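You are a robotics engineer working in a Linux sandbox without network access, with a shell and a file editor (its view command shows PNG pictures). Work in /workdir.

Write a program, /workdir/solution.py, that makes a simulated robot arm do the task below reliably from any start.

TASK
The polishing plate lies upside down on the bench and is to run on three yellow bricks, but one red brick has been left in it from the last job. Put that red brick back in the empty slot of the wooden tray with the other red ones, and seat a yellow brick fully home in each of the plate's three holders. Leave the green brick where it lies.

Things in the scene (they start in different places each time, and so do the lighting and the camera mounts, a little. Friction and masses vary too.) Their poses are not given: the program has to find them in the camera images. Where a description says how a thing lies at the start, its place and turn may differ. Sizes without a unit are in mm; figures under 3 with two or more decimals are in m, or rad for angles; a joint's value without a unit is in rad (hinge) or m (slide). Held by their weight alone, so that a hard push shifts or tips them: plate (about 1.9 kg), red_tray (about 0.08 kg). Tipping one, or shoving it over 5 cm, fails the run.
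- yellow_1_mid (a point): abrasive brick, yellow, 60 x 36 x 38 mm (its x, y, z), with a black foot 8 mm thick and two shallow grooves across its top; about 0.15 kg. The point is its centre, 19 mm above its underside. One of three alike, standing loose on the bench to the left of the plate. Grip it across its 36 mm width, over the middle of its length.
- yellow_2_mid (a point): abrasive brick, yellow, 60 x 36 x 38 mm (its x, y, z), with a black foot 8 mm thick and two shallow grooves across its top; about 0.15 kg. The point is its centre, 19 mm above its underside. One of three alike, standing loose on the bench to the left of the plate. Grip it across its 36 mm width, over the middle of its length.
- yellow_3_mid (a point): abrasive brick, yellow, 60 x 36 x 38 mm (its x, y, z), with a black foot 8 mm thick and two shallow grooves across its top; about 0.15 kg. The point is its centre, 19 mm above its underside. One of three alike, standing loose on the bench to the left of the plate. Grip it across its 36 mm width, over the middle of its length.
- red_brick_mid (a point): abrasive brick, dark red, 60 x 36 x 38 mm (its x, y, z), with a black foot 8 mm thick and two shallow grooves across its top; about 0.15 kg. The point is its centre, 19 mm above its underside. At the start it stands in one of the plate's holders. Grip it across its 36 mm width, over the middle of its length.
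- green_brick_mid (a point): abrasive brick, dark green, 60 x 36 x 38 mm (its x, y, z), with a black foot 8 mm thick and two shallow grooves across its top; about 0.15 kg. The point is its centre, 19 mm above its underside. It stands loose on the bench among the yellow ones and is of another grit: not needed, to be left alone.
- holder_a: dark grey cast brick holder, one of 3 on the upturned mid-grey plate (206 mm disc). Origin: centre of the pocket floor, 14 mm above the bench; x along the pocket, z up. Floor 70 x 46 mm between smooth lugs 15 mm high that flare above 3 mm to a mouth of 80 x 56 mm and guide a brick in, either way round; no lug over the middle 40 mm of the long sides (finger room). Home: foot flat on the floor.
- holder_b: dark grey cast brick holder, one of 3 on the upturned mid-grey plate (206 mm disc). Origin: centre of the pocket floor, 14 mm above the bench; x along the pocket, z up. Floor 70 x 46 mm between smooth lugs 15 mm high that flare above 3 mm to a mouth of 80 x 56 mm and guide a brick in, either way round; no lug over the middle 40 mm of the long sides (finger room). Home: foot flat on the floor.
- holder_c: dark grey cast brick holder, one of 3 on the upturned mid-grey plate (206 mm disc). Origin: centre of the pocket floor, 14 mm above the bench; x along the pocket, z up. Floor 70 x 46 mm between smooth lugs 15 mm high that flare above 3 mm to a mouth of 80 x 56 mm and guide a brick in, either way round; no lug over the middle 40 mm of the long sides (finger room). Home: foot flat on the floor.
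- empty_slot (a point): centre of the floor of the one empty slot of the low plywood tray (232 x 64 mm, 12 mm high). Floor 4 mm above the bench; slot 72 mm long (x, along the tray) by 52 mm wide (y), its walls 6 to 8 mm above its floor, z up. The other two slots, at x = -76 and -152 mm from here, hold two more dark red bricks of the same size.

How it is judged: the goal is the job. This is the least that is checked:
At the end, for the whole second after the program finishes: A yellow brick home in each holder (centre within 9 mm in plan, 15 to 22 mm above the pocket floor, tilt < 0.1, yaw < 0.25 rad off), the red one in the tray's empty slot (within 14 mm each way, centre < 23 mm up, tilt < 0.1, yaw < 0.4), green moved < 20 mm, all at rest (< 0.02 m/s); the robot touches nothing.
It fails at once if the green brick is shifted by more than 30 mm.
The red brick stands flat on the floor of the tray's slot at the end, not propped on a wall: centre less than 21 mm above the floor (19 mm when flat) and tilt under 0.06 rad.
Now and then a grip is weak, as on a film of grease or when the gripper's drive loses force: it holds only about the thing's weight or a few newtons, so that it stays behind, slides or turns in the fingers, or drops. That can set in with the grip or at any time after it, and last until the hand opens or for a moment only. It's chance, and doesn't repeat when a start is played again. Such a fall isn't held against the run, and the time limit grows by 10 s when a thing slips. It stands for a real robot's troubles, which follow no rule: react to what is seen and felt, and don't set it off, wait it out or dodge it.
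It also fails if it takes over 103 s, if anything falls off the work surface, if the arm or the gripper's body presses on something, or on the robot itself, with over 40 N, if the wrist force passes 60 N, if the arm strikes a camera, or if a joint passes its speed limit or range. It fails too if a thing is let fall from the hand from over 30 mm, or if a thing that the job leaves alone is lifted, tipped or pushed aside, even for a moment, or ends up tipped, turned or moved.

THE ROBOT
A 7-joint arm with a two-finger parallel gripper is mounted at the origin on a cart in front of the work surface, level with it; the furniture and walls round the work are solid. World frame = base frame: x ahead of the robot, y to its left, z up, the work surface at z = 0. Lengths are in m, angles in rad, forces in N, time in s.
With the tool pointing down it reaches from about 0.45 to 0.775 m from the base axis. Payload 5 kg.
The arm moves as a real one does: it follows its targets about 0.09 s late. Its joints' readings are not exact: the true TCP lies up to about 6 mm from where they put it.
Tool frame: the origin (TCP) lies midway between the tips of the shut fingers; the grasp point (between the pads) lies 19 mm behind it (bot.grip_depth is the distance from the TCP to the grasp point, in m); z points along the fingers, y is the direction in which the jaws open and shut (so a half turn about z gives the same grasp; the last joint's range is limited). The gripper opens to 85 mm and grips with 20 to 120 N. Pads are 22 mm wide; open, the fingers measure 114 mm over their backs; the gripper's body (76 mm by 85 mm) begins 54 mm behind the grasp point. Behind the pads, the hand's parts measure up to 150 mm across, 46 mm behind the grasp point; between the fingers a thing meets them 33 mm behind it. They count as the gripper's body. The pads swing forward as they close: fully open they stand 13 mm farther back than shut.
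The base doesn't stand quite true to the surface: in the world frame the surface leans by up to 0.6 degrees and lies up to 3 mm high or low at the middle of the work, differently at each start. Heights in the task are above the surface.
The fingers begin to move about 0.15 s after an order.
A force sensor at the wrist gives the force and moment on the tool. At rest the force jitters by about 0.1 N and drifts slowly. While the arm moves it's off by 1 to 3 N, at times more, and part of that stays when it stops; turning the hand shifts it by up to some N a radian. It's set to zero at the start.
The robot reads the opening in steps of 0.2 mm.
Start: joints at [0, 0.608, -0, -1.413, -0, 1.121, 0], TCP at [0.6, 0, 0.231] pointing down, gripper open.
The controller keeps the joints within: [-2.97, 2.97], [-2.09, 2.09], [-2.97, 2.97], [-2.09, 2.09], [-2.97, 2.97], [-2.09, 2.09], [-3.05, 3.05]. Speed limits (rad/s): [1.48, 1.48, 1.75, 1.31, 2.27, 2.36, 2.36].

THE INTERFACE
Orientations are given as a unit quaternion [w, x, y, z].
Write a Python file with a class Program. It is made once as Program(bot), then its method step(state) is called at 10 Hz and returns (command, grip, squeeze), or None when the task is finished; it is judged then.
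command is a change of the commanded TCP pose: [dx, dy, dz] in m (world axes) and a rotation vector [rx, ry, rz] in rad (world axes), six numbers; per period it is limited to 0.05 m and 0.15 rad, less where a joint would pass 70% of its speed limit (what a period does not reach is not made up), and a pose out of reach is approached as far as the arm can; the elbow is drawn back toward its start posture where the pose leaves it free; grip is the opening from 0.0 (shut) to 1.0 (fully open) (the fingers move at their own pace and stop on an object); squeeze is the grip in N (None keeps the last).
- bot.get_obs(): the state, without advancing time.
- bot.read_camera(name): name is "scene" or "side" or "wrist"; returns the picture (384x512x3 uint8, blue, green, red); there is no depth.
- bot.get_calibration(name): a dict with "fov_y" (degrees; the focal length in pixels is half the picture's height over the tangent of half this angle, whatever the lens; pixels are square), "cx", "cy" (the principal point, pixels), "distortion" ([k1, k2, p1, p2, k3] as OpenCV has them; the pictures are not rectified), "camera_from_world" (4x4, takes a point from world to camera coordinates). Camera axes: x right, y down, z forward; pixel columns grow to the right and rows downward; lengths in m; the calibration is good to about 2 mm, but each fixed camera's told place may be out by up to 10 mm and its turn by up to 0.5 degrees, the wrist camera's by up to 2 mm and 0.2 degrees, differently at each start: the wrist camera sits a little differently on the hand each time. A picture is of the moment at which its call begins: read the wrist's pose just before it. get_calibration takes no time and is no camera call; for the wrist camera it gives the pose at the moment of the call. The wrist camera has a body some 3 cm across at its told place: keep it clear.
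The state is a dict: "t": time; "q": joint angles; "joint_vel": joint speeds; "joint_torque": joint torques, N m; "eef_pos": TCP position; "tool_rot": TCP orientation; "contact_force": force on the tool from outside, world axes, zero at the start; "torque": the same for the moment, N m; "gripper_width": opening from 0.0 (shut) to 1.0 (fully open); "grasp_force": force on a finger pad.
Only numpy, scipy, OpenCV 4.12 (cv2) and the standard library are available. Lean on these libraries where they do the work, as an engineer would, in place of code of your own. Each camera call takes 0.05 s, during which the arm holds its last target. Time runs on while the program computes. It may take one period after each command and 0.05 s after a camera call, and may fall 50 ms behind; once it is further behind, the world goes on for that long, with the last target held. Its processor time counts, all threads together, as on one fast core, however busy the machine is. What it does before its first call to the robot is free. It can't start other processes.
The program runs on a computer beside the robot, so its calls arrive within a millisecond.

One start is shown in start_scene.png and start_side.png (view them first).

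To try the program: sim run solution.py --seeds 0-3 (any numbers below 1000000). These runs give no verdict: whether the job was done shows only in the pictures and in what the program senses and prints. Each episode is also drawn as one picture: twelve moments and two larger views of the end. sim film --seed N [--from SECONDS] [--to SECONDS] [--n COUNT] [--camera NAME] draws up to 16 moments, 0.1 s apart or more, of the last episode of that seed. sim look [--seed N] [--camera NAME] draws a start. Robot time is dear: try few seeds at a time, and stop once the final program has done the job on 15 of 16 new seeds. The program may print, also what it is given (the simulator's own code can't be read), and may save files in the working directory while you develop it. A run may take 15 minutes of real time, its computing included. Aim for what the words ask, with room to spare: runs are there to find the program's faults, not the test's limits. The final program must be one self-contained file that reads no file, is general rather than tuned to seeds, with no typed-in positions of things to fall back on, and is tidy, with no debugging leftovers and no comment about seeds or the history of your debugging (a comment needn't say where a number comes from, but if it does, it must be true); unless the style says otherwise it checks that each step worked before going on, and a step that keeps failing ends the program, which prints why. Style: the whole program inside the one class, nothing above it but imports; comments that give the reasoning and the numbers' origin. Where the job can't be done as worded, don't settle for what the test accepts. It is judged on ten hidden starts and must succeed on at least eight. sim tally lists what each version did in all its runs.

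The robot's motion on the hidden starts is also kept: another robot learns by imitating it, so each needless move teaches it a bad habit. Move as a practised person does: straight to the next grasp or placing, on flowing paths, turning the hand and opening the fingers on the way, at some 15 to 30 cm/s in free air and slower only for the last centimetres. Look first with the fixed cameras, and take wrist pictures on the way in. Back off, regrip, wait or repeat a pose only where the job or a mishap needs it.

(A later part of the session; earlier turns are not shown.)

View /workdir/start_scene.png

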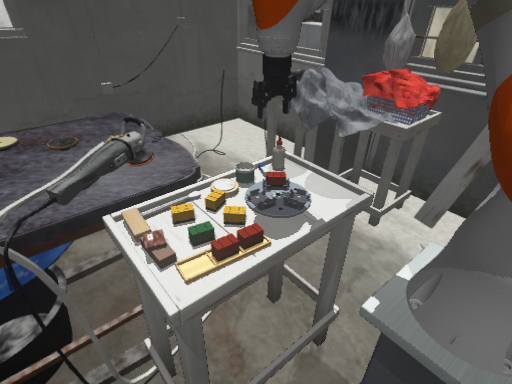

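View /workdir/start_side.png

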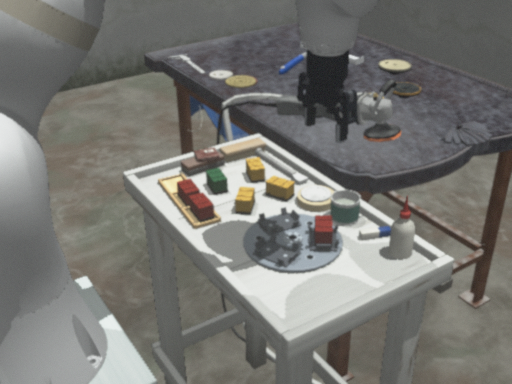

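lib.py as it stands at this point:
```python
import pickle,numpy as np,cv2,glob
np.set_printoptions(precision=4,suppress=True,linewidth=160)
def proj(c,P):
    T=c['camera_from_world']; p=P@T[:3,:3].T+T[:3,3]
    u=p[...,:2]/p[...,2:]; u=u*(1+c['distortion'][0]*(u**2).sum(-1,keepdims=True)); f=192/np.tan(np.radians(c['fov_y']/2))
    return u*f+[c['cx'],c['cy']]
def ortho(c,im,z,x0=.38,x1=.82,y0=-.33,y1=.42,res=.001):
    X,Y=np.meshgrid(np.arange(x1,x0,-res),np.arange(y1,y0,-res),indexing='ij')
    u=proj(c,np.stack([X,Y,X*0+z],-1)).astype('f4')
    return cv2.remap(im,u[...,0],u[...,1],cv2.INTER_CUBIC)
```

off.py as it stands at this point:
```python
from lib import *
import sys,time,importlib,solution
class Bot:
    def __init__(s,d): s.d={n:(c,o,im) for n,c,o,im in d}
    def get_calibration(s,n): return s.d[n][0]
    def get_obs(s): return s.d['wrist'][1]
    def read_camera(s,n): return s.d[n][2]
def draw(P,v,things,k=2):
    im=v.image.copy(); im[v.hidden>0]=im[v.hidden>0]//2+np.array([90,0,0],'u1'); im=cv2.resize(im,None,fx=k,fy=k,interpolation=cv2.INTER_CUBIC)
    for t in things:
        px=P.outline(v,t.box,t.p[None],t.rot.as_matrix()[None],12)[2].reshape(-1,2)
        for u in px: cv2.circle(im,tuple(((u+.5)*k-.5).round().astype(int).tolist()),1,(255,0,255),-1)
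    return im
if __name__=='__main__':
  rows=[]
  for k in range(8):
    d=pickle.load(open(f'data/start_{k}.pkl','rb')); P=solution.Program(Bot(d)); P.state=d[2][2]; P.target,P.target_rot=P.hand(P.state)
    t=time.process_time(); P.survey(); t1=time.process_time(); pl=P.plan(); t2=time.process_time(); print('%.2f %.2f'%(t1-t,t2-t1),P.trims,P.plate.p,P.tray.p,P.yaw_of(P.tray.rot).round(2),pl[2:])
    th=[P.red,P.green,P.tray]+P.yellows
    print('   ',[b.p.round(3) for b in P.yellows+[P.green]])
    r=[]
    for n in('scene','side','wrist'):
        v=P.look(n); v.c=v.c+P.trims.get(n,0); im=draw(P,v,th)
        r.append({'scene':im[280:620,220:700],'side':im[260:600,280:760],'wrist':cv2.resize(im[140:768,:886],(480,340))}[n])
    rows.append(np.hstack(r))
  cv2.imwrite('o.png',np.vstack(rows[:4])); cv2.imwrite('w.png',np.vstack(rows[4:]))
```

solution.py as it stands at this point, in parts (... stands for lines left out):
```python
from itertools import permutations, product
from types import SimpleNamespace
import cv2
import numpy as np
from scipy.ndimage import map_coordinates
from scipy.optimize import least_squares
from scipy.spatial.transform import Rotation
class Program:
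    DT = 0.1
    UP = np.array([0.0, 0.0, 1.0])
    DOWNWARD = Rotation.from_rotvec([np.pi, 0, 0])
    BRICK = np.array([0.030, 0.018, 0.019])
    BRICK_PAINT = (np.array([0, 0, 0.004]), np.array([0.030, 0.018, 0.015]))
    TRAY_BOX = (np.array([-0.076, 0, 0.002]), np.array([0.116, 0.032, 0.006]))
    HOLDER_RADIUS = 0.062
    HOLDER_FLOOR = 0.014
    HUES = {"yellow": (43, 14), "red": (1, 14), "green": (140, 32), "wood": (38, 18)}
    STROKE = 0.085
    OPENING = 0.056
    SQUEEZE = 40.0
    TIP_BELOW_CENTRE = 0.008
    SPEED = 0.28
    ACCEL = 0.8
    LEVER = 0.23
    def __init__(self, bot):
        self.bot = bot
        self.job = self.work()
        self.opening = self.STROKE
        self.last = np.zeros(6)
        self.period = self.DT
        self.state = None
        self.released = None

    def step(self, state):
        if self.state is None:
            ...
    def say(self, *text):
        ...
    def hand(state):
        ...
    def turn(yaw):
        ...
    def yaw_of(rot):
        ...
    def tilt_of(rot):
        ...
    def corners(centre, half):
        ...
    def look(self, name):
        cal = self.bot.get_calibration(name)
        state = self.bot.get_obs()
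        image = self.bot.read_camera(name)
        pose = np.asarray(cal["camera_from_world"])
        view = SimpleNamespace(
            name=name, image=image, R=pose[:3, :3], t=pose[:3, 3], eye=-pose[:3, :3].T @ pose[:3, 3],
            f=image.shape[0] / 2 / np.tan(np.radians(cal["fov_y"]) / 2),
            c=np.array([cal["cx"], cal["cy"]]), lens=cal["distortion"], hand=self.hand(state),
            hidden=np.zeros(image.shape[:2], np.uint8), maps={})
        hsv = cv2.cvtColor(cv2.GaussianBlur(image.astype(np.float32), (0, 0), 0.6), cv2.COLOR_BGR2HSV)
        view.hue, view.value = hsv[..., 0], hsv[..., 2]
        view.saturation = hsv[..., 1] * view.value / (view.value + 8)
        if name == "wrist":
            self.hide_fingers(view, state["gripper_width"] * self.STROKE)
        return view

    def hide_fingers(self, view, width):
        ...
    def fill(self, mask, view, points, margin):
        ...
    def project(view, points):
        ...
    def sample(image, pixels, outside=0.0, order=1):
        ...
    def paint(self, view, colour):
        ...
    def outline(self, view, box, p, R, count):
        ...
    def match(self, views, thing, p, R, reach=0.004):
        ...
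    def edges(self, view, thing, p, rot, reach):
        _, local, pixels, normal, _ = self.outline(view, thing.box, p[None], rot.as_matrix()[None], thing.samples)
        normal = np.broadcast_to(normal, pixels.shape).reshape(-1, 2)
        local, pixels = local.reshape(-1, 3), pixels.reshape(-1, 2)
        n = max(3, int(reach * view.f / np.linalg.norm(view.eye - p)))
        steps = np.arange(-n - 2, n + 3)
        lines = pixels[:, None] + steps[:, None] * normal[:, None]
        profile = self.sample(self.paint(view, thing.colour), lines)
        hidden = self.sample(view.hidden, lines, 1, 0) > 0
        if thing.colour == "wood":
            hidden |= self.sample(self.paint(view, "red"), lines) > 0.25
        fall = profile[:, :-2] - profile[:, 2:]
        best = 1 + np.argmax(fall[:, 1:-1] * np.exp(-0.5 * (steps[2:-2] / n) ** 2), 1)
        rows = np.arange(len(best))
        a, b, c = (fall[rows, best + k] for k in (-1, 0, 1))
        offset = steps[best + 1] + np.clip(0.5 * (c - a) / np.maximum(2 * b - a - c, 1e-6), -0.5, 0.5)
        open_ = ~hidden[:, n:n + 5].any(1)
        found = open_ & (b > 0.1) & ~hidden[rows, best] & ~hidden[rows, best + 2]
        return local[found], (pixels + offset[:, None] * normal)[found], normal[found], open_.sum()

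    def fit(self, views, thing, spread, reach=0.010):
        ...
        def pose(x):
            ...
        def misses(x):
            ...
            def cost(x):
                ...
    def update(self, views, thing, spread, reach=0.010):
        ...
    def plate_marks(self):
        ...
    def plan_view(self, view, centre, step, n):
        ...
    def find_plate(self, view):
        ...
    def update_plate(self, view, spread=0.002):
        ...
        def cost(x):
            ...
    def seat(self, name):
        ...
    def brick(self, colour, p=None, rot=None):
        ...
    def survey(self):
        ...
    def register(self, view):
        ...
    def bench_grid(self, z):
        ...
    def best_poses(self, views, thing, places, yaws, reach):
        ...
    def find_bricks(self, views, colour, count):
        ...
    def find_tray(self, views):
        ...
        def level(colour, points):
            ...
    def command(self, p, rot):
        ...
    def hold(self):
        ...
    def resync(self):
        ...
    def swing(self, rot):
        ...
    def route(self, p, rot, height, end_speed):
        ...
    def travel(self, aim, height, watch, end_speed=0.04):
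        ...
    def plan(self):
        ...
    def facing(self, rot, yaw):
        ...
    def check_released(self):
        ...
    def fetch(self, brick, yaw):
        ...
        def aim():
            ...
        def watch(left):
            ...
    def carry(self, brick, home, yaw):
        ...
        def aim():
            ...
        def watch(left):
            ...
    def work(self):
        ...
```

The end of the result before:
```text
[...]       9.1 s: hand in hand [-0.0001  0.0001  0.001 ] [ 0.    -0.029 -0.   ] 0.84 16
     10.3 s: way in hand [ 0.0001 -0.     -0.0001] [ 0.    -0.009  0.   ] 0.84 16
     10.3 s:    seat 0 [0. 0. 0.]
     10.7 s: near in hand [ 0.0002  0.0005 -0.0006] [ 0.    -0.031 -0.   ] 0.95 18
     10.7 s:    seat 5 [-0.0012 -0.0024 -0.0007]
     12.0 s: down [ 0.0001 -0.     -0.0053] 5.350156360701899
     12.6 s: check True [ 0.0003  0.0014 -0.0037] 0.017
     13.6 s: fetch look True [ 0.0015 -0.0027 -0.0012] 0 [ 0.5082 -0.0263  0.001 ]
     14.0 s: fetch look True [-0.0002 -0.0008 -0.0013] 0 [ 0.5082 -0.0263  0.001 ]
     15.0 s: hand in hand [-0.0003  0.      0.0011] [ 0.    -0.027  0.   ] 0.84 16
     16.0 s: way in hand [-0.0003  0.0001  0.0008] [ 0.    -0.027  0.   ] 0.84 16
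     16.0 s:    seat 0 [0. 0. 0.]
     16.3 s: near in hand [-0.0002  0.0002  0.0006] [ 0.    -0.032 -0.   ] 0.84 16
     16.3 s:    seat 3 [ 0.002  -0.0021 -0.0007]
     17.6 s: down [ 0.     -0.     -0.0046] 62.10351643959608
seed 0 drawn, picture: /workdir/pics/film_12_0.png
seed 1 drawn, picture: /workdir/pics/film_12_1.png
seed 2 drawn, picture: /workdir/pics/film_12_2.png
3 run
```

```bash
cd /workdir; cat >> lib.py <<'E'
def load(n):
    f=open(f'data/run_{n}.pkl','rb'); L=[]
    while 1:
        try: L.append(pickle.load(f))
        except Exception: return L
E
cat > tr.py <<'E'
from lib import *
import sys
L=load(sys.argv[1]); a,b=map(float,sys.argv[2:4])
for e in L:
    if e[0]=='step' and a<=e[1]['t']<=b:
        s=e[1]; print('%.2f'%s['t'],s['eef_pos'],'tgt',e[3],'w %.1f'%(s['gripper_width']*85),'g %.1f'%s['grasp_force'],s['contact_force'].round(1),s['torque'].round(2), e[2] and round(e[2][1]*85))
E
python3 tr.py 27b1 1.5 7;python3 tr.py 27b1 11 12.6; python3 tr.py 27b1 16.8 18
cat > im.py <<'E'
from off import *
from types import SimpleNamespace as NS
L=load(sys.argv[1]); a,b=map(float,sys.argv[2:4]); r=[]
for i,e in enumerate(L):
    if e[0]=='img' and a<=e[3]['t']<=b:
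        bot=Bot([(e[1],e[2],e[3],e[4])]); bot.get_obs=lambda:e[3]; P=solution.Program(bot); v=P.look(e[1]); v.hidden*=0
        nx=next((x for x in L[i:] if x[0]=='step'),None)
        th=[NS(p=p,rot=R,box=P.TRAY_BOX if c=='wood' else P.BRICK_PAINT) for c,p,R in nx[4]] if nx else []
        im=draw(P,v,th,1); cv2.putText(im,'%.1f'%e[3]['t'],(5,375),0,.7,(0,255,255),2); r.append(im)
while len(r)%4: r.append(r[0]*0)
cv2.imwrite('o.png',np.vstack([np.hstack(r[i:i+4]) for i in range(0,len(r),4)]))
E
python3 im.py 27b1 1 18
```

View /workdir/o.png

```text
1.52 [ 0.4778 -0.0507  0.122 ] tgt [ 0.4586 -0.0577  0.0841] w 55.9 g 0.0 [ 0.7  0.1 -0.5] [-0.03  0.02  0.02] 56
1.67 [ 0.4654 -0.0557  0.102 ] tgt [ 0.4562 -0.0582  0.0615] w 55.9 g 0.0 [0.1 0.  2.4] [ 0.   -0.07  0.01] 56
1.77 [ 0.4589 -0.0576  0.0791] tgt [ 0.4561 -0.0578  0.0446] w 55.9 g 0.0 [-0.6 -1.  -0.8] [-0.    0.03 -0.01] 56
1.92 [ 0.4564 -0.0581  0.0565] tgt [ 0.4561 -0.0576  0.0334] w 55.9 g 0.0 [-0.6 -0.6  2.3] [ 0.    0.   -0.01] 56
2.02 [ 0.4561 -0.0578  0.0425] tgt [ 0.4561 -0.0575  0.026 ] w 55.9 g 0.0 [-0.9  0.2 -0.5] [ 0.    0.02 -0.01] 56
2.12 [ 0.456  -0.0576  0.0321] tgt [ 0.4561 -0.0574  0.0208] w 55.9 g 0.0 [-0.3  0.  -0.9] [0. 0. 0.] 56
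2.22 [ 0.4561 -0.0575  0.0251] tgt [ 0.4561 -0.0574  0.0208] w 55.9 g 0.0 [-0.3  0.1 -0.5] [ 0.   -0.01 -0.01] 0
2.32 [ 0.456  -0.0574  0.0213] tgt [ 0.4561 -0.0574  0.0208] w 55.9 g 0.0 [-0.4 -0.3 -0.4] [0.   0.02 0.  ] 0
2.42 [ 0.456  -0.0574  0.0208] tgt [ 0.4561 -0.0574  0.0208] w 50.2 g 0.0 [-0.4 -0.2 -0. ] [ 0.   -0.    0.01] 0
2.52 [ 0.4561 -0.0574  0.0208] tgt [ 0.4561 -0.0574  0.0208] w 35.5 g 19.3 [-6.8 -3.7 26.1] [-0.82  0.85 -0.  ] 0
2.62 [ 0.4561 -0.0574  0.021 ] tgt [ 0.4561 -0.0574  0.0256] w 35.3 g 39.3 [-2.4 -0.2 10. ] [0.01 0.36 0.01] 0
2.72 [ 0.456  -0.0574  0.0224] tgt [ 0.4561 -0.0574  0.0379] w 35.3 g 40.1 [-0.2 -0.2 -2.5] [0.01 0.03 0.02] 0
2.82 [ 0.4559 -0.0573  0.0291] tgt [ 0.456  -0.0552  0.0575] w 35.3 g 40.1 [-0.9 -0.6 -3.5] [ 0.01 -0.01  0.01] 0
2.92 [ 0.4559 -0.0567  0.043 ] tgt [ 0.4557 -0.0469  0.0746] w 35.3 g 40.1 [-0.2 -0.1 -3. ] [ 0.    0.01 -0.  ] 0
3.07 [ 0.4559 -0.0526  0.0626] tgt [ 0.4553 -0.0339  0.0816] w 35.3 g 40.1 [-0.5 -1.2 -3.3] [-0.03  0.02  0.01] 0
3.17 [ 0.4558 -0.0435  0.0754] tgt [ 0.4546 -0.0155  0.0822] w 35.3 g 40.1 [ 0.4 -1.  -0.4] [-0.04 -0.03 -0.01] 0
3.27 [ 0.4553 -0.0292  0.0812] tgt [0.4538 0.0061 0.0822] w 35.3 g 40.1 [-0.3 -1.5 -0.8] [-0.05  0.   -0.01] 0
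3.37 [ 0.4546 -0.0102  0.0821] tgt [0.453  0.0276 0.0822] w 35.3 g 40.1 [-0.2 -1.4 -1.2] [-0.02 -0.   -0.01] 0
3.47 [0.4538 0.011  0.0822] tgt [0.4523 0.0491 0.0822] w 35.3 g 40.1 [-1.1 -0.3 -1.3] [0.02 0.02 0.02] 0
3.57 [0.4529 0.0326 0.0822] tgt [0.4515 0.0707 0.0822] w 35.3 g 40.0 [-0.   0.3 -1.5] [0.   0.01 0.01] 0
3.67 [0.4522 0.0541 0.0822] tgt [0.4507 0.0922 0.0822] w 35.3 g 40.0 [-0.  -1.6 -0.9] [-0.02  0.02 -0.  ] 0
3.77 [0.4514 0.0756 0.0822] tgt [0.4499 0.1138 0.0822] w 35.3 g 40.0 [-0.8  0.7 -1.7] [0.   0.01 0.01] 0
3.87 [0.4506 0.0972 0.0822] tgt [0.4491 0.1353 0.0822] w 35.3 g 40.0 [-0.1 -0.5 -0.8] [ 0.01  0.02 -0.  ] 0
3.97 [0.4499 0.1187 0.0822] tgt [0.4484 0.1568 0.0822] w 35.3 g 40.0 [ 0.6  0.2 -1.8] [ 0.   -0.01  0.  ] 0
4.07 [0.4491 0.1402 0.0822] tgt [0.4476 0.1784 0.0822] w 35.3 g 40.0 [ 1.5 -0.6 -2.5] [ 0.01 -0.01  0.  ] 0
4.17 [0.4483 0.1618 0.0822] tgt [0.4468 0.1999 0.0822] w 35.3 g 40.0 [-2.1  0.5 -1.4] [-0.   -0.   -0.01] 0
4.27 [0.4475 0.1833 0.0822] tgt [0.446  0.2215 0.0822] w 35.3 g 40.0 [ 1.1  0.2 -1.9] [ 0.02 -0.02  0.  ] 0
4.37 [0.4468 0.2049 0.0822] tgt [0.4453 0.243  0.0822] w 35.3 g 40.0 [-1.  -0.  -1.8] [-0.01 -0.01 -0.01] 0
4.47 [0.446  0.2264 0.0821] tgt [0.4445 0.2646 0.0822] w 35.3 g 40.0 [-0.7  0.9 -1.6] [ 0.01 -0.    0.01] 0
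4.57 [0.4452 0.2479 0.0822] tgt [0.4437 0.2861 0.0822] w 35.3 g 40.0 [ 0.9  0.4 -2. ] [-0.01 -0.02  0.  ] 0
4.67 [0.4444 0.2695 0.0822] tgt [0.4429 0.3076 0.0822] w 35.3 g 40.0 [ 0.7  0.2 -0.6] [-0.01  0.01  0.01] 0
4.77 [0.4437 0.291  0.0822] tgt [0.4421 0.3292 0.0822] w 35.3 g 40.0 [ 1.   0.3 -1.5] [0.   0.02 0.02] 0
4.87 [0.4429 0.3126 0.0822] tgt [0.4424 0.3487 0.0816] w 35.3 g 40.0 [ 0.3  0.1 -1.7] [-0.01 -0.01  0.01] 0
5.02 [0.4423 0.3349 0.0819] tgt [0.4422 0.3669 0.0809] w 35.3 g 40.0 [-0.5 -2.  -2.6] [-0.16 -0.   -0.01] 0
5.12 [0.4425 0.3528 0.0814] tgt [0.442  0.3798 0.0739] w 35.3 g 40.0 [-0.1 -0.8 -2.5] [ 0.01 -0.01  0.01] 0
5.22 [0.4423 0.3695 0.0788] tgt [0.4418 0.3878 0.0583] w 35.3 g 40.0 [ 0.   0.5 -1.8] [ 0.06 -0.01 -0.  ] 0
5.32 [0.4422 0.3814 0.0696] tgt [0.4425 0.3895 0.0442] w 35.3 g 40.0 [ 0.4  1.4 -1.2] [ 0.06  0.   -0.02] 0
5.47 [0.442  0.3883 0.054 ] tgt [0.4429 0.3895 0.0344] w 35.3 g 40.0 [-0.2 -0.  -0.3] [ 0.01 -0.   -0.01] 0
5.57 [0.4425 0.3893 0.0422] tgt [0.4431 0.3894 0.0279] w 35.3 g 40.0 [-0.3  0.9 -2. ] [-0.   -0.01 -0.01] 0
5.67 [0.4428 0.3894 0.0331] tgt [0.4432 0.3893 0.0235] w 35.3 g 40.0 [ 0.2 -0.2 -2.6] [ 0.   -0.    0.01] 0
5.77 [0.443  0.3893 0.027 ] tgt [0.4433 0.3892 0.0204] w 35.3 g 40.0 [ 0.  -0.5 -1.4] [ 0.01 -0.01 -0.01] 0
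5.87 [0.4431 0.3892 0.0228] tgt [0.4433 0.3892 0.0189] w 35.3 g 40.0 [-0.2 -0.6 -1.7] [ 0.   -0.02  0.  ] 0
5.97 [0.4432 0.3892 0.0201] tgt [0.4433 0.3892 0.0174] w 35.3 g 40.0 [-0.3  0.3 -1.8] [-0.02  0.   -0.  ] 0
6.07 [0.4432 0.3892 0.0185] tgt [0.4433 0.3892 0.0159] w 35.3 g 40.0 [-0.2  0.3 -1.4] [-0.01  0.01  0.01] 0
6.17 [0.4432 0.3892 0.017 ] tgt [0.4433 0.3892 0.0144] w 35.3 g 40.0 [ 0.1  0.1 -1.5] [-0.    0.   -0.01] 0
6.27 [0.4432 0.3892 0.0155] tgt [0.4433 0.3892 0.0129] w 35.3 g 40.1 [ 0.3 -0.7 -0.5] [-0.03 -0.01 -0.  ] 0
6.37 [0.4433 0.3891 0.0147] tgt [0.4433 0.3891 0.0147] w 35.3 g 45.4 [-10.9 -12.8  41.9] [-1.59  1.81 -0.04] 56
6.47 [0.4434 0.3892 0.0148] tgt [0.4433 0.3891 0.0147] w 35.3 g 44.8 [-8.7 -9.5 34.5] [-1.37  1.56 -0.02] 56
6.57 [0.4433 0.3892 0.0148] tgt [0.4433 0.3891 0.0197] w 41.2 g 3.9 [-4.7 -0.9  6.3] [-0.03  1.29  0.  ] 56
6.67 [0.4432 0.389  0.0163] tgt [0.4433 0.3891 0.0323] w 55.1 g 0.0 [-0.4 -0.3 -1. ] [ 0.01 -0.01  0.  ] 56
6.77 [0.4431 0.3889 0.0232] tgt [0.4433 0.3891 0.0528] w 55.9 g 0.0 [ 0.9  0.4 -1.6] [-0.02 -0.   -0.01] 56
6.87 [0.4432 0.389  0.0377] tgt [0.4459 0.3882 0.0774] w 55.9 g 0.0 [ 0.4  0.2 -0.4] [-0.   -0.01  0.01] 56
6.97 [0.4441 0.3888 0.0588] tgt [0.4556 0.3848 0.0941] w 55.9 g 0.0 [-0.1  0.  -0.7] [-0.    0.01 -0.  ] 56
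11.07 [0.5055 0.0358 0.0413] tgt [0.5053 0.0354 0.0316] w 35.5 g 34.8 [-0.5 -0.5 -1.4] [-0.01  0.01  0.01] 0
11.17 [0.5053 0.0355 0.0352] tgt [0.5052 0.0352 0.0286] w 35.5 g 34.8 [-0.3  0.1 -1.7] [-0.02  0.   -0.  ] 0
11.27 [0.5052 0.0353 0.031 ] tgt [0.5052 0.0352 0.0271] w 35.5 g 34.8 [ 0.2 -0.1 -1.6] [ 0.01  0.01 -0.03] 0
11.37 [0.5051 0.0352 0.0283] tgt [0.5052 0.0352 0.0256] w 35.5 g 34.8 [-0.  -0.5 -1.8] [0.02 0.02 0.  ] 0
11.47 [0.5052 0.0352 0.0267] tgt [0.5052 0.0352 0.0241] w 35.5 g 34.8 [-0.  -0.3 -1.5] [-0.   -0.02  0.01] 0
11.57 [0.5052 0.0352 0.0252] tgt [0.5052 0.0352 0.0226] w 35.5 g 34.8 [-0.2 -0.3 -1.8] [ 0.   -0.01  0.01] 0
11.67 [0.5052 0.0352 0.0237] tgt [0.5052 0.0352 0.0211] w 35.5 g 34.8 [ 0.1 -0.3 -1.7] [0.02 0.02 0.  ] 0
11.77 [0.5052 0.0352 0.0222] tgt [0.5052 0.0352 0.0196] w 35.5 g 34.8 [ 0.2  0.  -1.1] [0.01 0.01 0.  ] 0
11.87 [0.5052 0.0352 0.0207] tgt [0.5052 0.0352 0.0181] w 35.5 g 34.8 [ 0.5 -0.1 -1.3] [ 0.01  0.03 -0.  ] 0
11.97 [0.5053 0.0352 0.0193] tgt [0.5053 0.0352 0.0193] w 35.5 g 34.9 [ 0.1 -0.4  3.8] [-0.02  0.01 -0.  ] 56
12.07 [0.5053 0.0352 0.0187] tgt [0.5053 0.0352 0.0193] w 35.3 g 39.9 [ 0.8 -0.5 -1.4] [-0.01 -0.04  0.01] 56
12.17 [0.5053 0.0352 0.0192] tgt [0.5053 0.0352 0.0239] w 41.2 g 0.0 [ 0.2  0.3 -0.1] [ 0.02 -0.    0.01] 56
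12.27 [0.5052 0.0352 0.0207] tgt [0.5053 0.0352 0.0358] w 55.3 g 0.0 [ 0.4 -0.6 -0.4] [ 0.03 -0.01  0.02] 56
12.37 [0.5051 0.0352 0.0273] tgt [0.5053 0.0352 0.055 ] w 55.9 g 0.0 [-0.4  0.4 -1.2] [-0.01  0.   -0.  ] 56
12.47 [0.5052 0.0352 0.0409] tgt [0.5067 0.0371 0.0793] w 55.9 g 0.0 [-0.1 -1.1 -1.3] [-0. -0.  0.] 56
12.57 [0.5057 0.0359 0.0611] tgt [0.5116 0.044  0.0964] w 55.9 g 0.0 [ 0.3 -0.5 -1.5] [-0.02  0.02  0.  ] 56
16.87 [ 0.5649 -0.057   0.0318] tgt [ 0.5651 -0.0571  0.0278] w 35.5 g 39.8 [-0.2 -0.6 -1.9] [0.01 0.   0.  ] 0
16.97 [ 0.565  -0.0571  0.0291] tgt [ 0.5651 -0.0571  0.0263] w 35.5 g 39.8 [ 0.4 -0.2 -2.2] [-0.02 -0.   -0.01] 0
17.07 [ 0.565  -0.0571  0.0274] tgt [ 0.5651 -0.0571  0.0248] w 35.5 g 39.8 [ 0.1  0.6 -2.3] [-0.   -0.01 -0.  ] 0
17.17 [ 0.565  -0.0571  0.0259] tgt [ 0.5651 -0.0571  0.0233] w 35.5 g 39.8 [-0.6  0.1 -1.9] [-0.02  0.01 -0.01] 0
17.27 [ 0.565  -0.0571  0.0244] tgt [ 0.5651 -0.0571  0.0218] w 35.5 g 39.8 [ 0.1  0.1 -2. ] [0.01 0.   0.01] 0
17.37 [ 0.565  -0.0571  0.0229] tgt [ 0.5651 -0.0571  0.0203] w 35.5 g 39.8 [-0.   0.6 -1.8] [-0.01  0.01 -0.  ] 0
17.47 [ 0.565  -0.0571  0.0214] tgt [ 0.5651 -0.0571  0.0188] w 35.5 g 39.8 [-0.2 -0.1 -2.5] [ 0.01 -0.01  0.01] 0
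17.57 [ 0.5651 -0.0571  0.0207] tgt [ 0.5651 -0.0571  0.0207] w 35.5 g 46.6 [-16.4   1.5  60.2] [ 0.39  3.61 -0.04] 56
```

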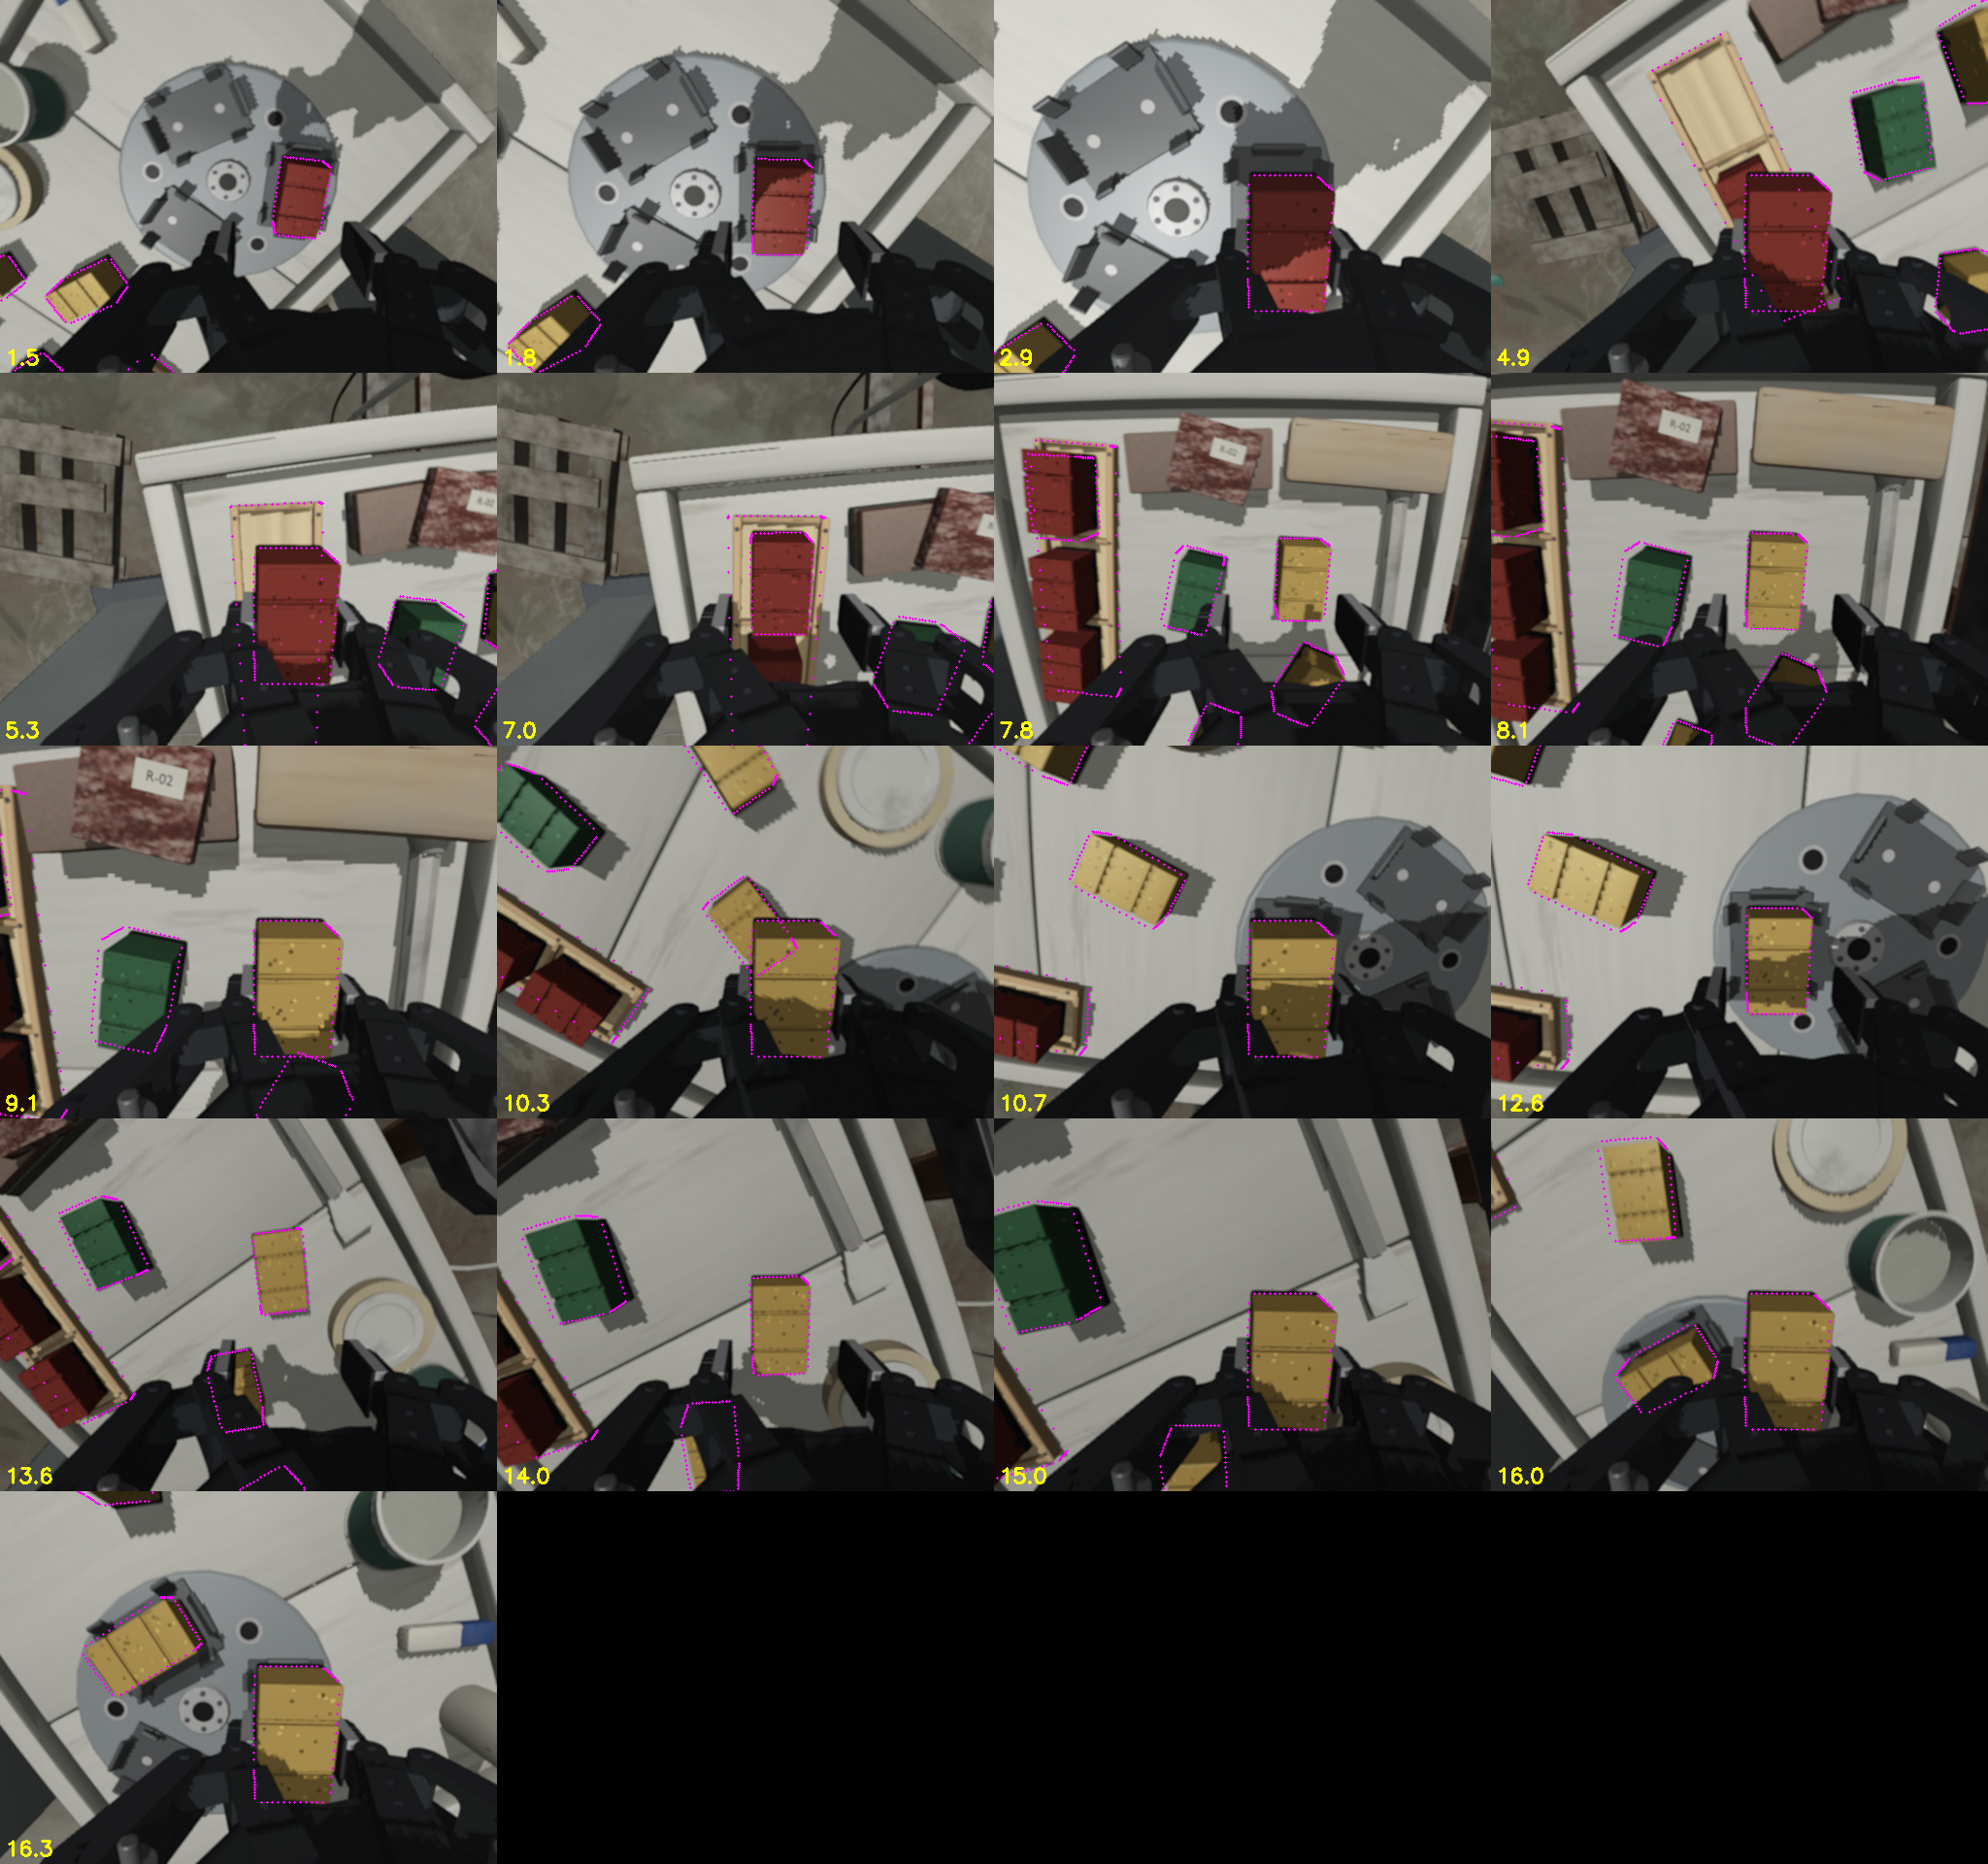

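```bash
cd /workdir; python3 tr.py 27b1 8.4 11 | cut -c1-130; python3 tr.py 6ec3 2.5 3.2;  python3 tr.py 6ec3 5.7 6.3; python3 tr.py 6ec3 8.0 8.7; python3 tr.py 6ec3 11.2 12;python3 tr.py 0612 2.2 2.8; python3 tr.py 0612 5.3 6; python3 tr.py 27b1 14.3 14.9
python3 - <<'E'
s=open('solution.py').read()
s=s.replace('''        hsv = cv2.cvtColor(cv2.GaussianBlur(image.astype(np.float32), (0, 0), 0.6), cv2.COLOR_BGR2HSV)
        view.hue, view.value = hsv[..., 0], hsv[..., 2]
        view.saturation = hsv[..., 1] * view.value / (view.value + 8)
''','''        if name not in self.white:
            pixels = image[::4, ::4].reshape(-1, 3)
            white = np.median(pixels[pixels.min(1) >= np.percentile(pixels.min(1), 85)], 0)
            self.white[name] = (white.mean() / white).astype(np.float32)
        hsv = cv2.cvtColor(cv2.GaussianBlur(image * self.white[name], (0, 0), 0.6), cv2.COLOR_BGR2HSV)
        view.hue, view.value = hsv[..., 0], hsv[..., 2]
        view.saturation = hsv[..., 1] * view.value / (view.value + 8)
''')
s=s.replace("        self.released = None\n\n    def step","        self.released = None\n        self.white = {}\n\n    def step")
a=s.index("        steps = np.arange(-n - 2, n + 3)"); b=s.index("    def fit(")
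s=s[:a]+'''        steps = np.arange(-n - 4, n + 5)
        lines = pixels[:, None] + steps[:, None] * normal[:, None]
        paint = self.sample(self.paint(view, thing.colour), lines)
        hidden = self.sample(view.hidden, lines, 1, 0) > 0
        if thing.colour == "wood":
            hidden |= self.sample(self.paint(view, "red"), lines) > 0.25
        fall = (paint[:, 3:-5] - paint[:, 5:-3]) * np.exp(-0.5 * (steps[4:-4] / n) ** 2)
        rows = np.arange(len(paint))[:, None]
        near = 4 + fall.argmax(1)[:, None] + np.arange(-3, 4)
        chroma = (paint * (self.sample(view.value, lines) + 8))[rows, near]
        drop = chroma[:, :-2] - chroma[:, 2:]
        peak = 1 + drop[:, 1:-1].argmax(1)[:, None]
        a, b, c = (drop[rows, peak + k] for k in (-1, 0, 1))
        offset = steps[near[rows, peak + 1]] + np.clip(0.5 * (c - a) / np.maximum(2 * b - a - c, 1e-6), -1, 1)
        in_sight = ~hidden[:, n + 2:n + 7].any(1)
        found = in_sight & (fall.max(1) > 0.08) & ~hidden[rows, near[:, 2:5]].any(1)
        return local[found], (pixels + offset * normal)[found], normal[found], in_sight.sum()

'''+s[b:]
open('solution.py','w').write(s)
E
cat > cal.py <<'E'
from off import *
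from types import SimpleNamespace as NS
for name in sys.argv[1:]:
    L=load(name); print(name)
    I=[e for e in L if e[0]=='img']
    bot=Bot([(e[1],e[2],e[3],e[4]) for e in I[:3]]); P=solution.Program(bot); P.state=I[0][3]; P.target,P.target_rot=P.hand(P.state); P.survey()
    for i,e in enumerate(L):
        if e[0]=='img' and e[1]=='wrist':
            P.bot=Bot([(e[1],e[2],e[3],e[4])]); v=P.look('wrist'); nx=next((x for x in L[i:] if x[0]=='step'),None)
            out='%.1f'%e[3]['t']; n=P.update_plate(v,.005)
            if n: out+=' plate(%d) %s'%(n,(P.plate.p*1000).round(1))
            for c,p,R in nx[4]:
                t=NS(colour=c,p=p,rot=R,box=P.TRAY_BOX if c=='wood' else P.BRICK_PAINT,samples=24 if c=='wood' else 12)
                if c=='green' or np.linalg.norm((p-v.hand[0])[:2])>(.12 if c=='wood' else .05): continue
                q,r,sh,k=P.fit([v],t,[.005,.005,.01,0,0,.1])
                if e[3]['grasp_force']>5 and c!='wood': out+=' | held %s %.2f %d'%((v.hand[1].inv().apply(q-v.hand[0])*1000).round(1),sh,k)
                else: out+=' | %s %s base %.1f %.2f %d'%(c,(q[:2]*1000).round(1),q[2]*1000-(0 if c=='wood' else 19),sh,k)
            print(out)
E
python3 cal.py 27b1 6ec3 0612
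```

```text
8.42 [0.6268 0.3214 0.0209] tgt [0.627  0.3213 0.0098] w 55.9 g 0.0 [ 0.5 -0.4 -0.7] [0.01 0.01 0.01] 56
8.52 [0.6269 0.3213 0.0139] tgt [0.627  0.3213 0.0098] w 55.9 g 0.0 [-0.1 -0.3 -0.2] [-0.   -0.   -0.01] 0
8.62 [0.6268 0.3212 0.0102] tgt [0.627  0.3213 0.0098] w 55.9 g 0.0 [-0.4 -0.3 -1. ] [-0.  0. -0.] 0
8.72 [0.6269 0.3212 0.0098] tgt [0.627  0.3213 0.0098] w 50.2 g 0.0 [ 0.  -0.1 -0.1] [-0.   -0.01 -0.  ] 0
8.82 [0.627  0.3212 0.0098] tgt [0.627  0.3213 0.0146] w 35.5 g 20.5 [ 3.2 -0.3 17.2] [-0.23 -0.56 -0.07] 0
8.92 [0.6268 0.3212 0.0112] tgt [0.627  0.3213 0.0268] w 35.3 g 40.3 [-0.1 -0.2 -2.6] [0.01 0.01 0.01] 0
9.02 [0.6267 0.3211 0.0178] tgt [0.6267 0.3207 0.0465] w 35.3 g 40.3 [-0.9 -0.2 -2.7] [-0.01 -0.01  0.  ] 0
9.12 [0.6267 0.321  0.0318] tgt [0.6244 0.3152 0.0678] w 35.3 g 40.3 [ 0.1 -0.1 -2.3] [-0.01  0.02 -0.01] 0
9.27 [0.6258 0.3189 0.0527] tgt [0.6198 0.3043 0.0794] w 35.3 g 40.3 [ 0.2  0.7 -4.6] [0.05 0.   0.02] 0
9.37 [0.6232 0.3124 0.0697] tgt [0.613  0.2885 0.0822] w 35.3 g 40.2 [ 0.4  1.6 -0.2] [ 0.06 -0.05  0.01] 0
9.47 [0.6183 0.3005 0.0793] tgt [0.604  0.2672 0.0822] w 35.3 g 40.2 [ 1.   1.4 -0.4] [0.06 0.   0.01] 0
9.57 [0.6109 0.2833 0.0819] tgt [0.5945 0.2448 0.0822] w 35.3 g 40.2 [ 1.7  0.8 -1.4] [ 0.06 -0.03  0.02] 0
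9.67 [0.6019 0.262  0.0821] tgt [0.585  0.2225 0.0822] w 35.3 g 40.2 [ 0.7  1.  -1.4] [0.01 0.01 0.02] 0
9.77 [0.5925 0.2397 0.0822] tgt [0.5756 0.2002 0.0822] w 35.3 g 40.2 [ 0.3 -0.6 -2.2] [ 0.   -0.01  0.  ] 0
9.87 [0.583  0.2174 0.0822] tgt [0.5661 0.1779 0.0822] w 35.3 g 40.1 [-0.2  0.3 -1.9] [ 0.02 -0.01  0.01] 0
9.97 [0.5735 0.1951 0.0822] tgt [0.5566 0.1556 0.0822] w 35.3 g 40.1 [-0.  -0.8 -0.1] [-0.    0.01 -0.  ] 0
10.07 [0.564  0.1727 0.0822] tgt [0.5471 0.1333 0.0822] w 35.3 g 40.1 [-0.  -0.6 -0.1] [-0.01  0.   -0.01] 0
10.17 [0.5546 0.1504 0.0822] tgt [0.5376 0.111  0.0822] w 35.3 g 40.1 [ 0.5 -0.5 -1.1] [ 0.   -0.    0.01] 0
10.27 [0.5451 0.1281 0.0822] tgt [0.5282 0.0887 0.0822] w 35.3 g 40.1 [ 0.6 -1.  -1.2] [-0.   -0.    0.01] 0
10.42 [0.5349 0.1044 0.0822] tgt [0.5191 0.0673 0.0822] w 35.3 g 40.1 [ 0.5  2.3 -1.2] [ 0.16 -0.07  0.02] 0
10.52 [0.5262 0.0837 0.0822] tgt [0.5123 0.0513 0.0782] w 35.3 g 40.4 [ 0.8  0.5 -1.7] [-0.  0.  0.] 0
10.62 [0.5179 0.0639 0.0809] tgt [0.5081 0.0415 0.066 ] w 35.3 g 40.4 [ 0.4 -0.5 -1.4] [-0.04  0.04 -0.01] 0
10.72 [0.5118 0.0495 0.0746] tgt [0.5061 0.037  0.0522] w 35.3 g 40.4 [ 0.2 -0.  -0.2] [-0.06  0.02  0.01] 0
10.87 [0.5077 0.0402 0.0618] tgt [0.5055 0.0358 0.0425] w 35.3 g 36.8 [ 0.2 -0.2 -0.2] [ 0.03 -0.01  0.02] 0
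10.97 [0.5061 0.037  0.0503] tgt [0.5054 0.0355 0.036 ] w 35.3 g 34.9 [-0.4 -0.1 -1.8] [-0.04  0.03 -0.01] 0
2.58 [0.4614 0.0135 0.037 ] tgt [0.4619 0.0133 0.0255] w 55.9 g 0.0 [-1.3 -0.9 -0.3] [-0.02  0.03  0.  ] 56
2.67 [0.4617 0.0134 0.0298] tgt [0.4619 0.0133 0.0255] w 55.9 g 0.0 [-1.1 -0.3 -0.7] [0.   0.06 0.  ] 0
2.77 [0.4617 0.0133 0.026 ] tgt [0.4619 0.0133 0.0255] w 55.9 g 0.0 [-1.1 -0.7 -1.3] [-0.02  0.05  0.01] 0
2.88 [0.4618 0.0133 0.0255] tgt [0.4619 0.0133 0.0255] w 50.2 g 0.0 [-1.2 -0.8 -0.5] [-0.02  0.04  0.01] 0
2.98 [0.4619 0.0133 0.0255] tgt [0.4619 0.0133 0.0304] w 35.5 g 21.8 [-5.5 -1.6 24.6] [-0.06  0.3   0.15] 0
3.08 [0.4618 0.0133 0.0271] tgt [0.4619 0.0133 0.0428] w 35.3 g 40.0 [-0.9 -0.4 -2.2] [-0.04  0.05 -0.01] 0
3.17 [0.4617 0.0133 0.0339] tgt [0.4617 0.0168 0.0621] w 35.3 g 40.0 [-1.5 -0.8 -3. ] [-0.04  0.06  0.01] 0
5.72 [0.4491 0.3835 0.0221] tgt [0.4491 0.3835 0.0195] w 35.3 g 39.9 [-0.7 -0.9 -1.1] [-0.03  0.03  0.01] 0
5.83 [0.4491 0.3835 0.0206] tgt [0.4491 0.3835 0.018 ] w 35.3 g 39.9 [-1.1 -0.5 -1.5] [-0.01  0.04 -0.01] 0
5.92 [0.4491 0.3835 0.0191] tgt [0.4491 0.3835 0.0165] w 35.3 g 39.9 [-0.8 -0.5 -1.1] [-0.03  0.02  0.02] 0
6.03 [0.4492 0.3835 0.0183] tgt [0.4492 0.3835 0.0183] w 35.3 g 46.2 [-12.4 -11.5  52.7] [-2.    2.69  0.05] 56
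6.12 [0.4491 0.3835 0.0184] tgt [0.4492 0.3835 0.0183] w 35.3 g 44.8 [-11.1  -9.9  37.6] [-1.66  2.37  0.04] 56
6.22 [0.4492 0.3836 0.0184] tgt [0.4492 0.3835 0.023 ] w 41.2 g 0.0 [-1.3 -0.9 -0.3] [-0.05  0.04  0.02] 56
8.07 [0.6275 0.3085 0.0252] tgt [0.6279 0.3083 0.0145] w 55.9 g 0.0 [-0.9  0.  -0.8] [-0.02  0.02  0.02] 56
8.18 [0.6277 0.3084 0.0184] tgt [0.6279 0.3083 0.0145] w 55.9 g 0.0 [-1.5 -0.4 -0.2] [-0.02  0.03  0.01] 0
8.28 [0.6277 0.3083 0.0148] tgt [0.6279 0.3083 0.0145] w 55.9 g 0.0 [-1.2 -0.7 -0.7] [-0.03  0.04  0.02] 0
8.38 [0.6278 0.3083 0.0144] tgt [0.6279 0.3083 0.0145] w 50.2 g 0.0 [-1.2 -0.8 -0.3] [-0.04  0.04  0.02] 0
8.47 [0.6279 0.3083 0.0145] tgt [0.6279 0.3083 0.0194] w 35.5 g 23.8 [-0.3 -1.  20.4] [-0.14 -0.22 -0.1 ] 0
8.57 [0.6277 0.3082 0.0159] tgt [0.6279 0.3083 0.0322] w 35.3 g 40.4 [-1.4 -1.  -3.3] [-0.04  0.06  0.01] 0
8.68 [0.6276 0.3082 0.0228] tgt [0.6273 0.3072 0.0527] w 35.3 g 40.4 [-1.1 -1.2 -3.9] [-0.04  0.02  0.03] 0
11.22 [0.4621 0.0158 0.0287] tgt [0.4622 0.0158 0.0261] w 35.3 g 40.4 [-1.2 -0.7 -2.1] [-0.03  0.04  0.02] 0
11.32 [0.4621 0.0158 0.0272] tgt [0.4622 0.0158 0.0246] w 35.3 g 40.4 [-1.8 -0.8 -2.3] [-0.03  0.05  0.  ] 0
11.43 [0.4621 0.0158 0.0257] tgt [0.4622 0.0158 0.0231] w 35.3 g 40.4 [-1.1 -1.  -2.4] [-0.02  0.05  0.01] 0
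2.27 [0.4619 0.0468 0.0286] tgt [0.462  0.0465 0.0243] w 55.9 g 0.0 [ 0.7  0.8 -0.1] [ 0.    0.01 -0.02] 0
2.37 [0.4619 0.0466 0.0247] tgt [0.462  0.0465 0.0243] w 55.9 g 0.0 [ 0.6  0.8 -0.9] [-0.    0.01  0.02] 0
2.47 [0.462  0.0465 0.0243] tgt [0.462  0.0465 0.0243] w 50.2 g 0.0 [ 0.3  0.9 -0.2] [0.   0.01 0.  ] 0
2.57 [0.4621 0.0465 0.0243] tgt [0.462  0.0465 0.0243] w 35.5 g 18.1 [-1.6  1.9 20.6] [ 0.34  0.75 -0.04] 0
2.67 [0.4621 0.0466 0.0244] tgt [0.462  0.0465 0.029 ] w 35.3 g 39.3 [-0.9  1.   8.9] [0.02 0.43 0.01] 0
2.77 [0.4619 0.0465 0.0258] tgt [0.462  0.0466 0.041 ] w 35.3 g 40.1 [-0.1  1.  -2.4] [-0.01  0.02  0.01] 0
5.32 [0.4372 0.3481 0.0185] tgt [0.4372 0.3481 0.0159] w 35.3 g 40.1 [ 0.2  1.1 -1.3] [0.01 0.01 0.01] 0
5.42 [0.4372 0.3481 0.017 ] tgt [0.4372 0.3481 0.0144] w 35.3 g 40.1 [ 0.4  0.9 -1.9] [ 0.01  0.   -0.01] 0
5.52 [0.4372 0.3481 0.0155] tgt [0.4372 0.3481 0.0129] w 35.3 g 40.1 [ 0.3  0.8 -1.4] [-0.01  0.   -0.01] 0
5.62 [0.4372 0.3481 0.0148] tgt [0.4372 0.3481 0.0148] w 35.3 g 48.4 [-13.2 -11.5  66.4] [-2.21  3.4  -0.  ] 56
14.32 [0.6385 0.2166 0.0202] tgt [0.6385 0.2163 0.0097] w 55.9 g 0.0 [ 0.5  0.8 -0.4] [-0.01  0.    0.01] 56
14.42 [0.6385 0.2164 0.0135] tgt [0.6385 0.2163 0.0097] w 55.9 g 0.0 [ 0.5  0.1 -0.6] [ 0.01  0.   -0.  ] 0
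14.52 [0.6384 0.2163 0.01  ] tgt [0.6385 0.2163 0.0097] w 55.9 g 0.0 [-0. -0. -1.] [ 0.    0.   -0.01] 0
14.62 [0.6385 0.2163 0.0096] tgt [0.6385 0.2163 0.0097] w 50.2 g 0.0 [0.  0.4 0.1] [ 0.  0. -0.] 0
14.72 [0.6385 0.2163 0.0096] tgt [0.6385 0.2163 0.0145] w 35.5 g 29.4 [-1.7 -1.6 26.2] [-0.35  0.28 -0.13] 0
14.82 [0.6384 0.2163 0.0111] tgt [0.6385 0.2163 0.0269] w 35.5 g 39.7 [-0.5 -0.1 -3. ] [-0.03  0.   -0.01] 0
27b1
0.1 plate(8) [507.9 -25.9   1. ]
1.5 plate(7) [508.5 -24.7   0.6] | red [453.2 -56.9] base 4.3 0.90 65
1.8 plate(6) [509.1 -24.3   0.2] | red [454.7 -56.3] base 5.5 0.99 71
2.9 plate(4) [509.6 -24.3   1.3] | held [-1.2  1.2 -3.4] 1.00 30
4.9 | held [-2.2  1.7  0.8] 0.90 28 | wood [441.8 390.4] base 4.3 0.98 48
5.3 | held [-1.9  1.3 -0.4] 0.90 28 | wood [443.4 389. ] base 3.3 1.00 79
7.0 | red [445.6 387.5] base -1.9 0.75 54 | wood [446.2 388.8] base 5.3 1.00 88
7.8 | yellow [628.9 318.8] base -5.7 0.86 62
8.1 | yellow [627.8 319.3] base -5.1 0.81 58
9.1 | held [-1.5  1.4 -2.1] 0.90 28
10.3 | held [ 10.7 -15.2  73.8] 0.59 40 | held [  1.5  -1.8 -14.9] 0.61 23
10.7 plate(5) [507.6 -26.8  -0.6] | held [-0.8  1.2 -5.4] 0.97 28
12.6 plate(6) [508.2 -26.3   1.1] | yellow [504.7  33.9] base 9.9 0.96 69
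13.6 | yellow [638.9 216.3] base -5.0 1.00 72
14.0 | yellow [638.4 214.7] base -4.9 0.88 63
15.0 | held [-1.9  1.4 -1.4] 0.90 28
16.0 | held [-1.8  1.4 -1.8] 0.90 28
16.3 plate(3) [510.1 -28.5   0.3] | held [-1.7  1.4 -2.1] 0.88 28
6ec3
0.1 plate(7) [520.8  24.5   5.3]
1.8 plate(8) [522.7  21.5   4.8] | red [459.3  11.8] base 9.0 0.89 57
2.2 plate(7) [523.7  21.2   4.4] | red [462.4  11.7] base 10.4 1.00 72
3.3 plate(5) [524.2  21.6   4.7] | held [-1.7  1.5 -2.8] 0.97 28
4.5 | held [  3.7  -4.7 -24.9] 0.95 35 | wood [449.1 383.9] base 8.0 1.00 53
4.9 | held [-2.1  1.4 -1.3] 0.90 28 | wood [449.1 383.3] base 7.4 0.99 83
6.6 | red [450.6 381.6] base 1.7 0.67 48 | wood [449.2 382.9] base 8.4 1.00 88
7.5 | yellow [628.6 306.5] base -0.5 0.99 71
7.7 | yellow [628.7 306.7] base 0.0 0.85 61
8.8 | held [-1.6  1.5 -1.9] 0.87 27
9.9 | held [-1.5  1.5 -2.2] 0.90 28
10.3 plate(4) [523.9  21.7   4.6] | held [-1.4  1.4 -2.5] 0.90 28
0612
0.1 plate(6) [520.7  31.4   4.1]
1.6 plate(7) [519.9  28.    2.7] | red [460.2  45.6] base 7.4 1.00 66
1.8 plate(7) [520.2  27.6   2.5] | red [461.8  44.9] base 8.9 0.99 71
3.0 plate(5) [520.7  27.7   2.2] | held [-1.1 -0.7 -3.9] 0.97 31
4.0 | held [  3.3  -5.8 -21.5] 0.82 33 | wood [436.8 348.5] base 4.8 0.98 50
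4.4 | held [-1.5 -0.4 -2.6] 0.97 31 | wood [437.1 347.9] base 3.5 0.99 81
```

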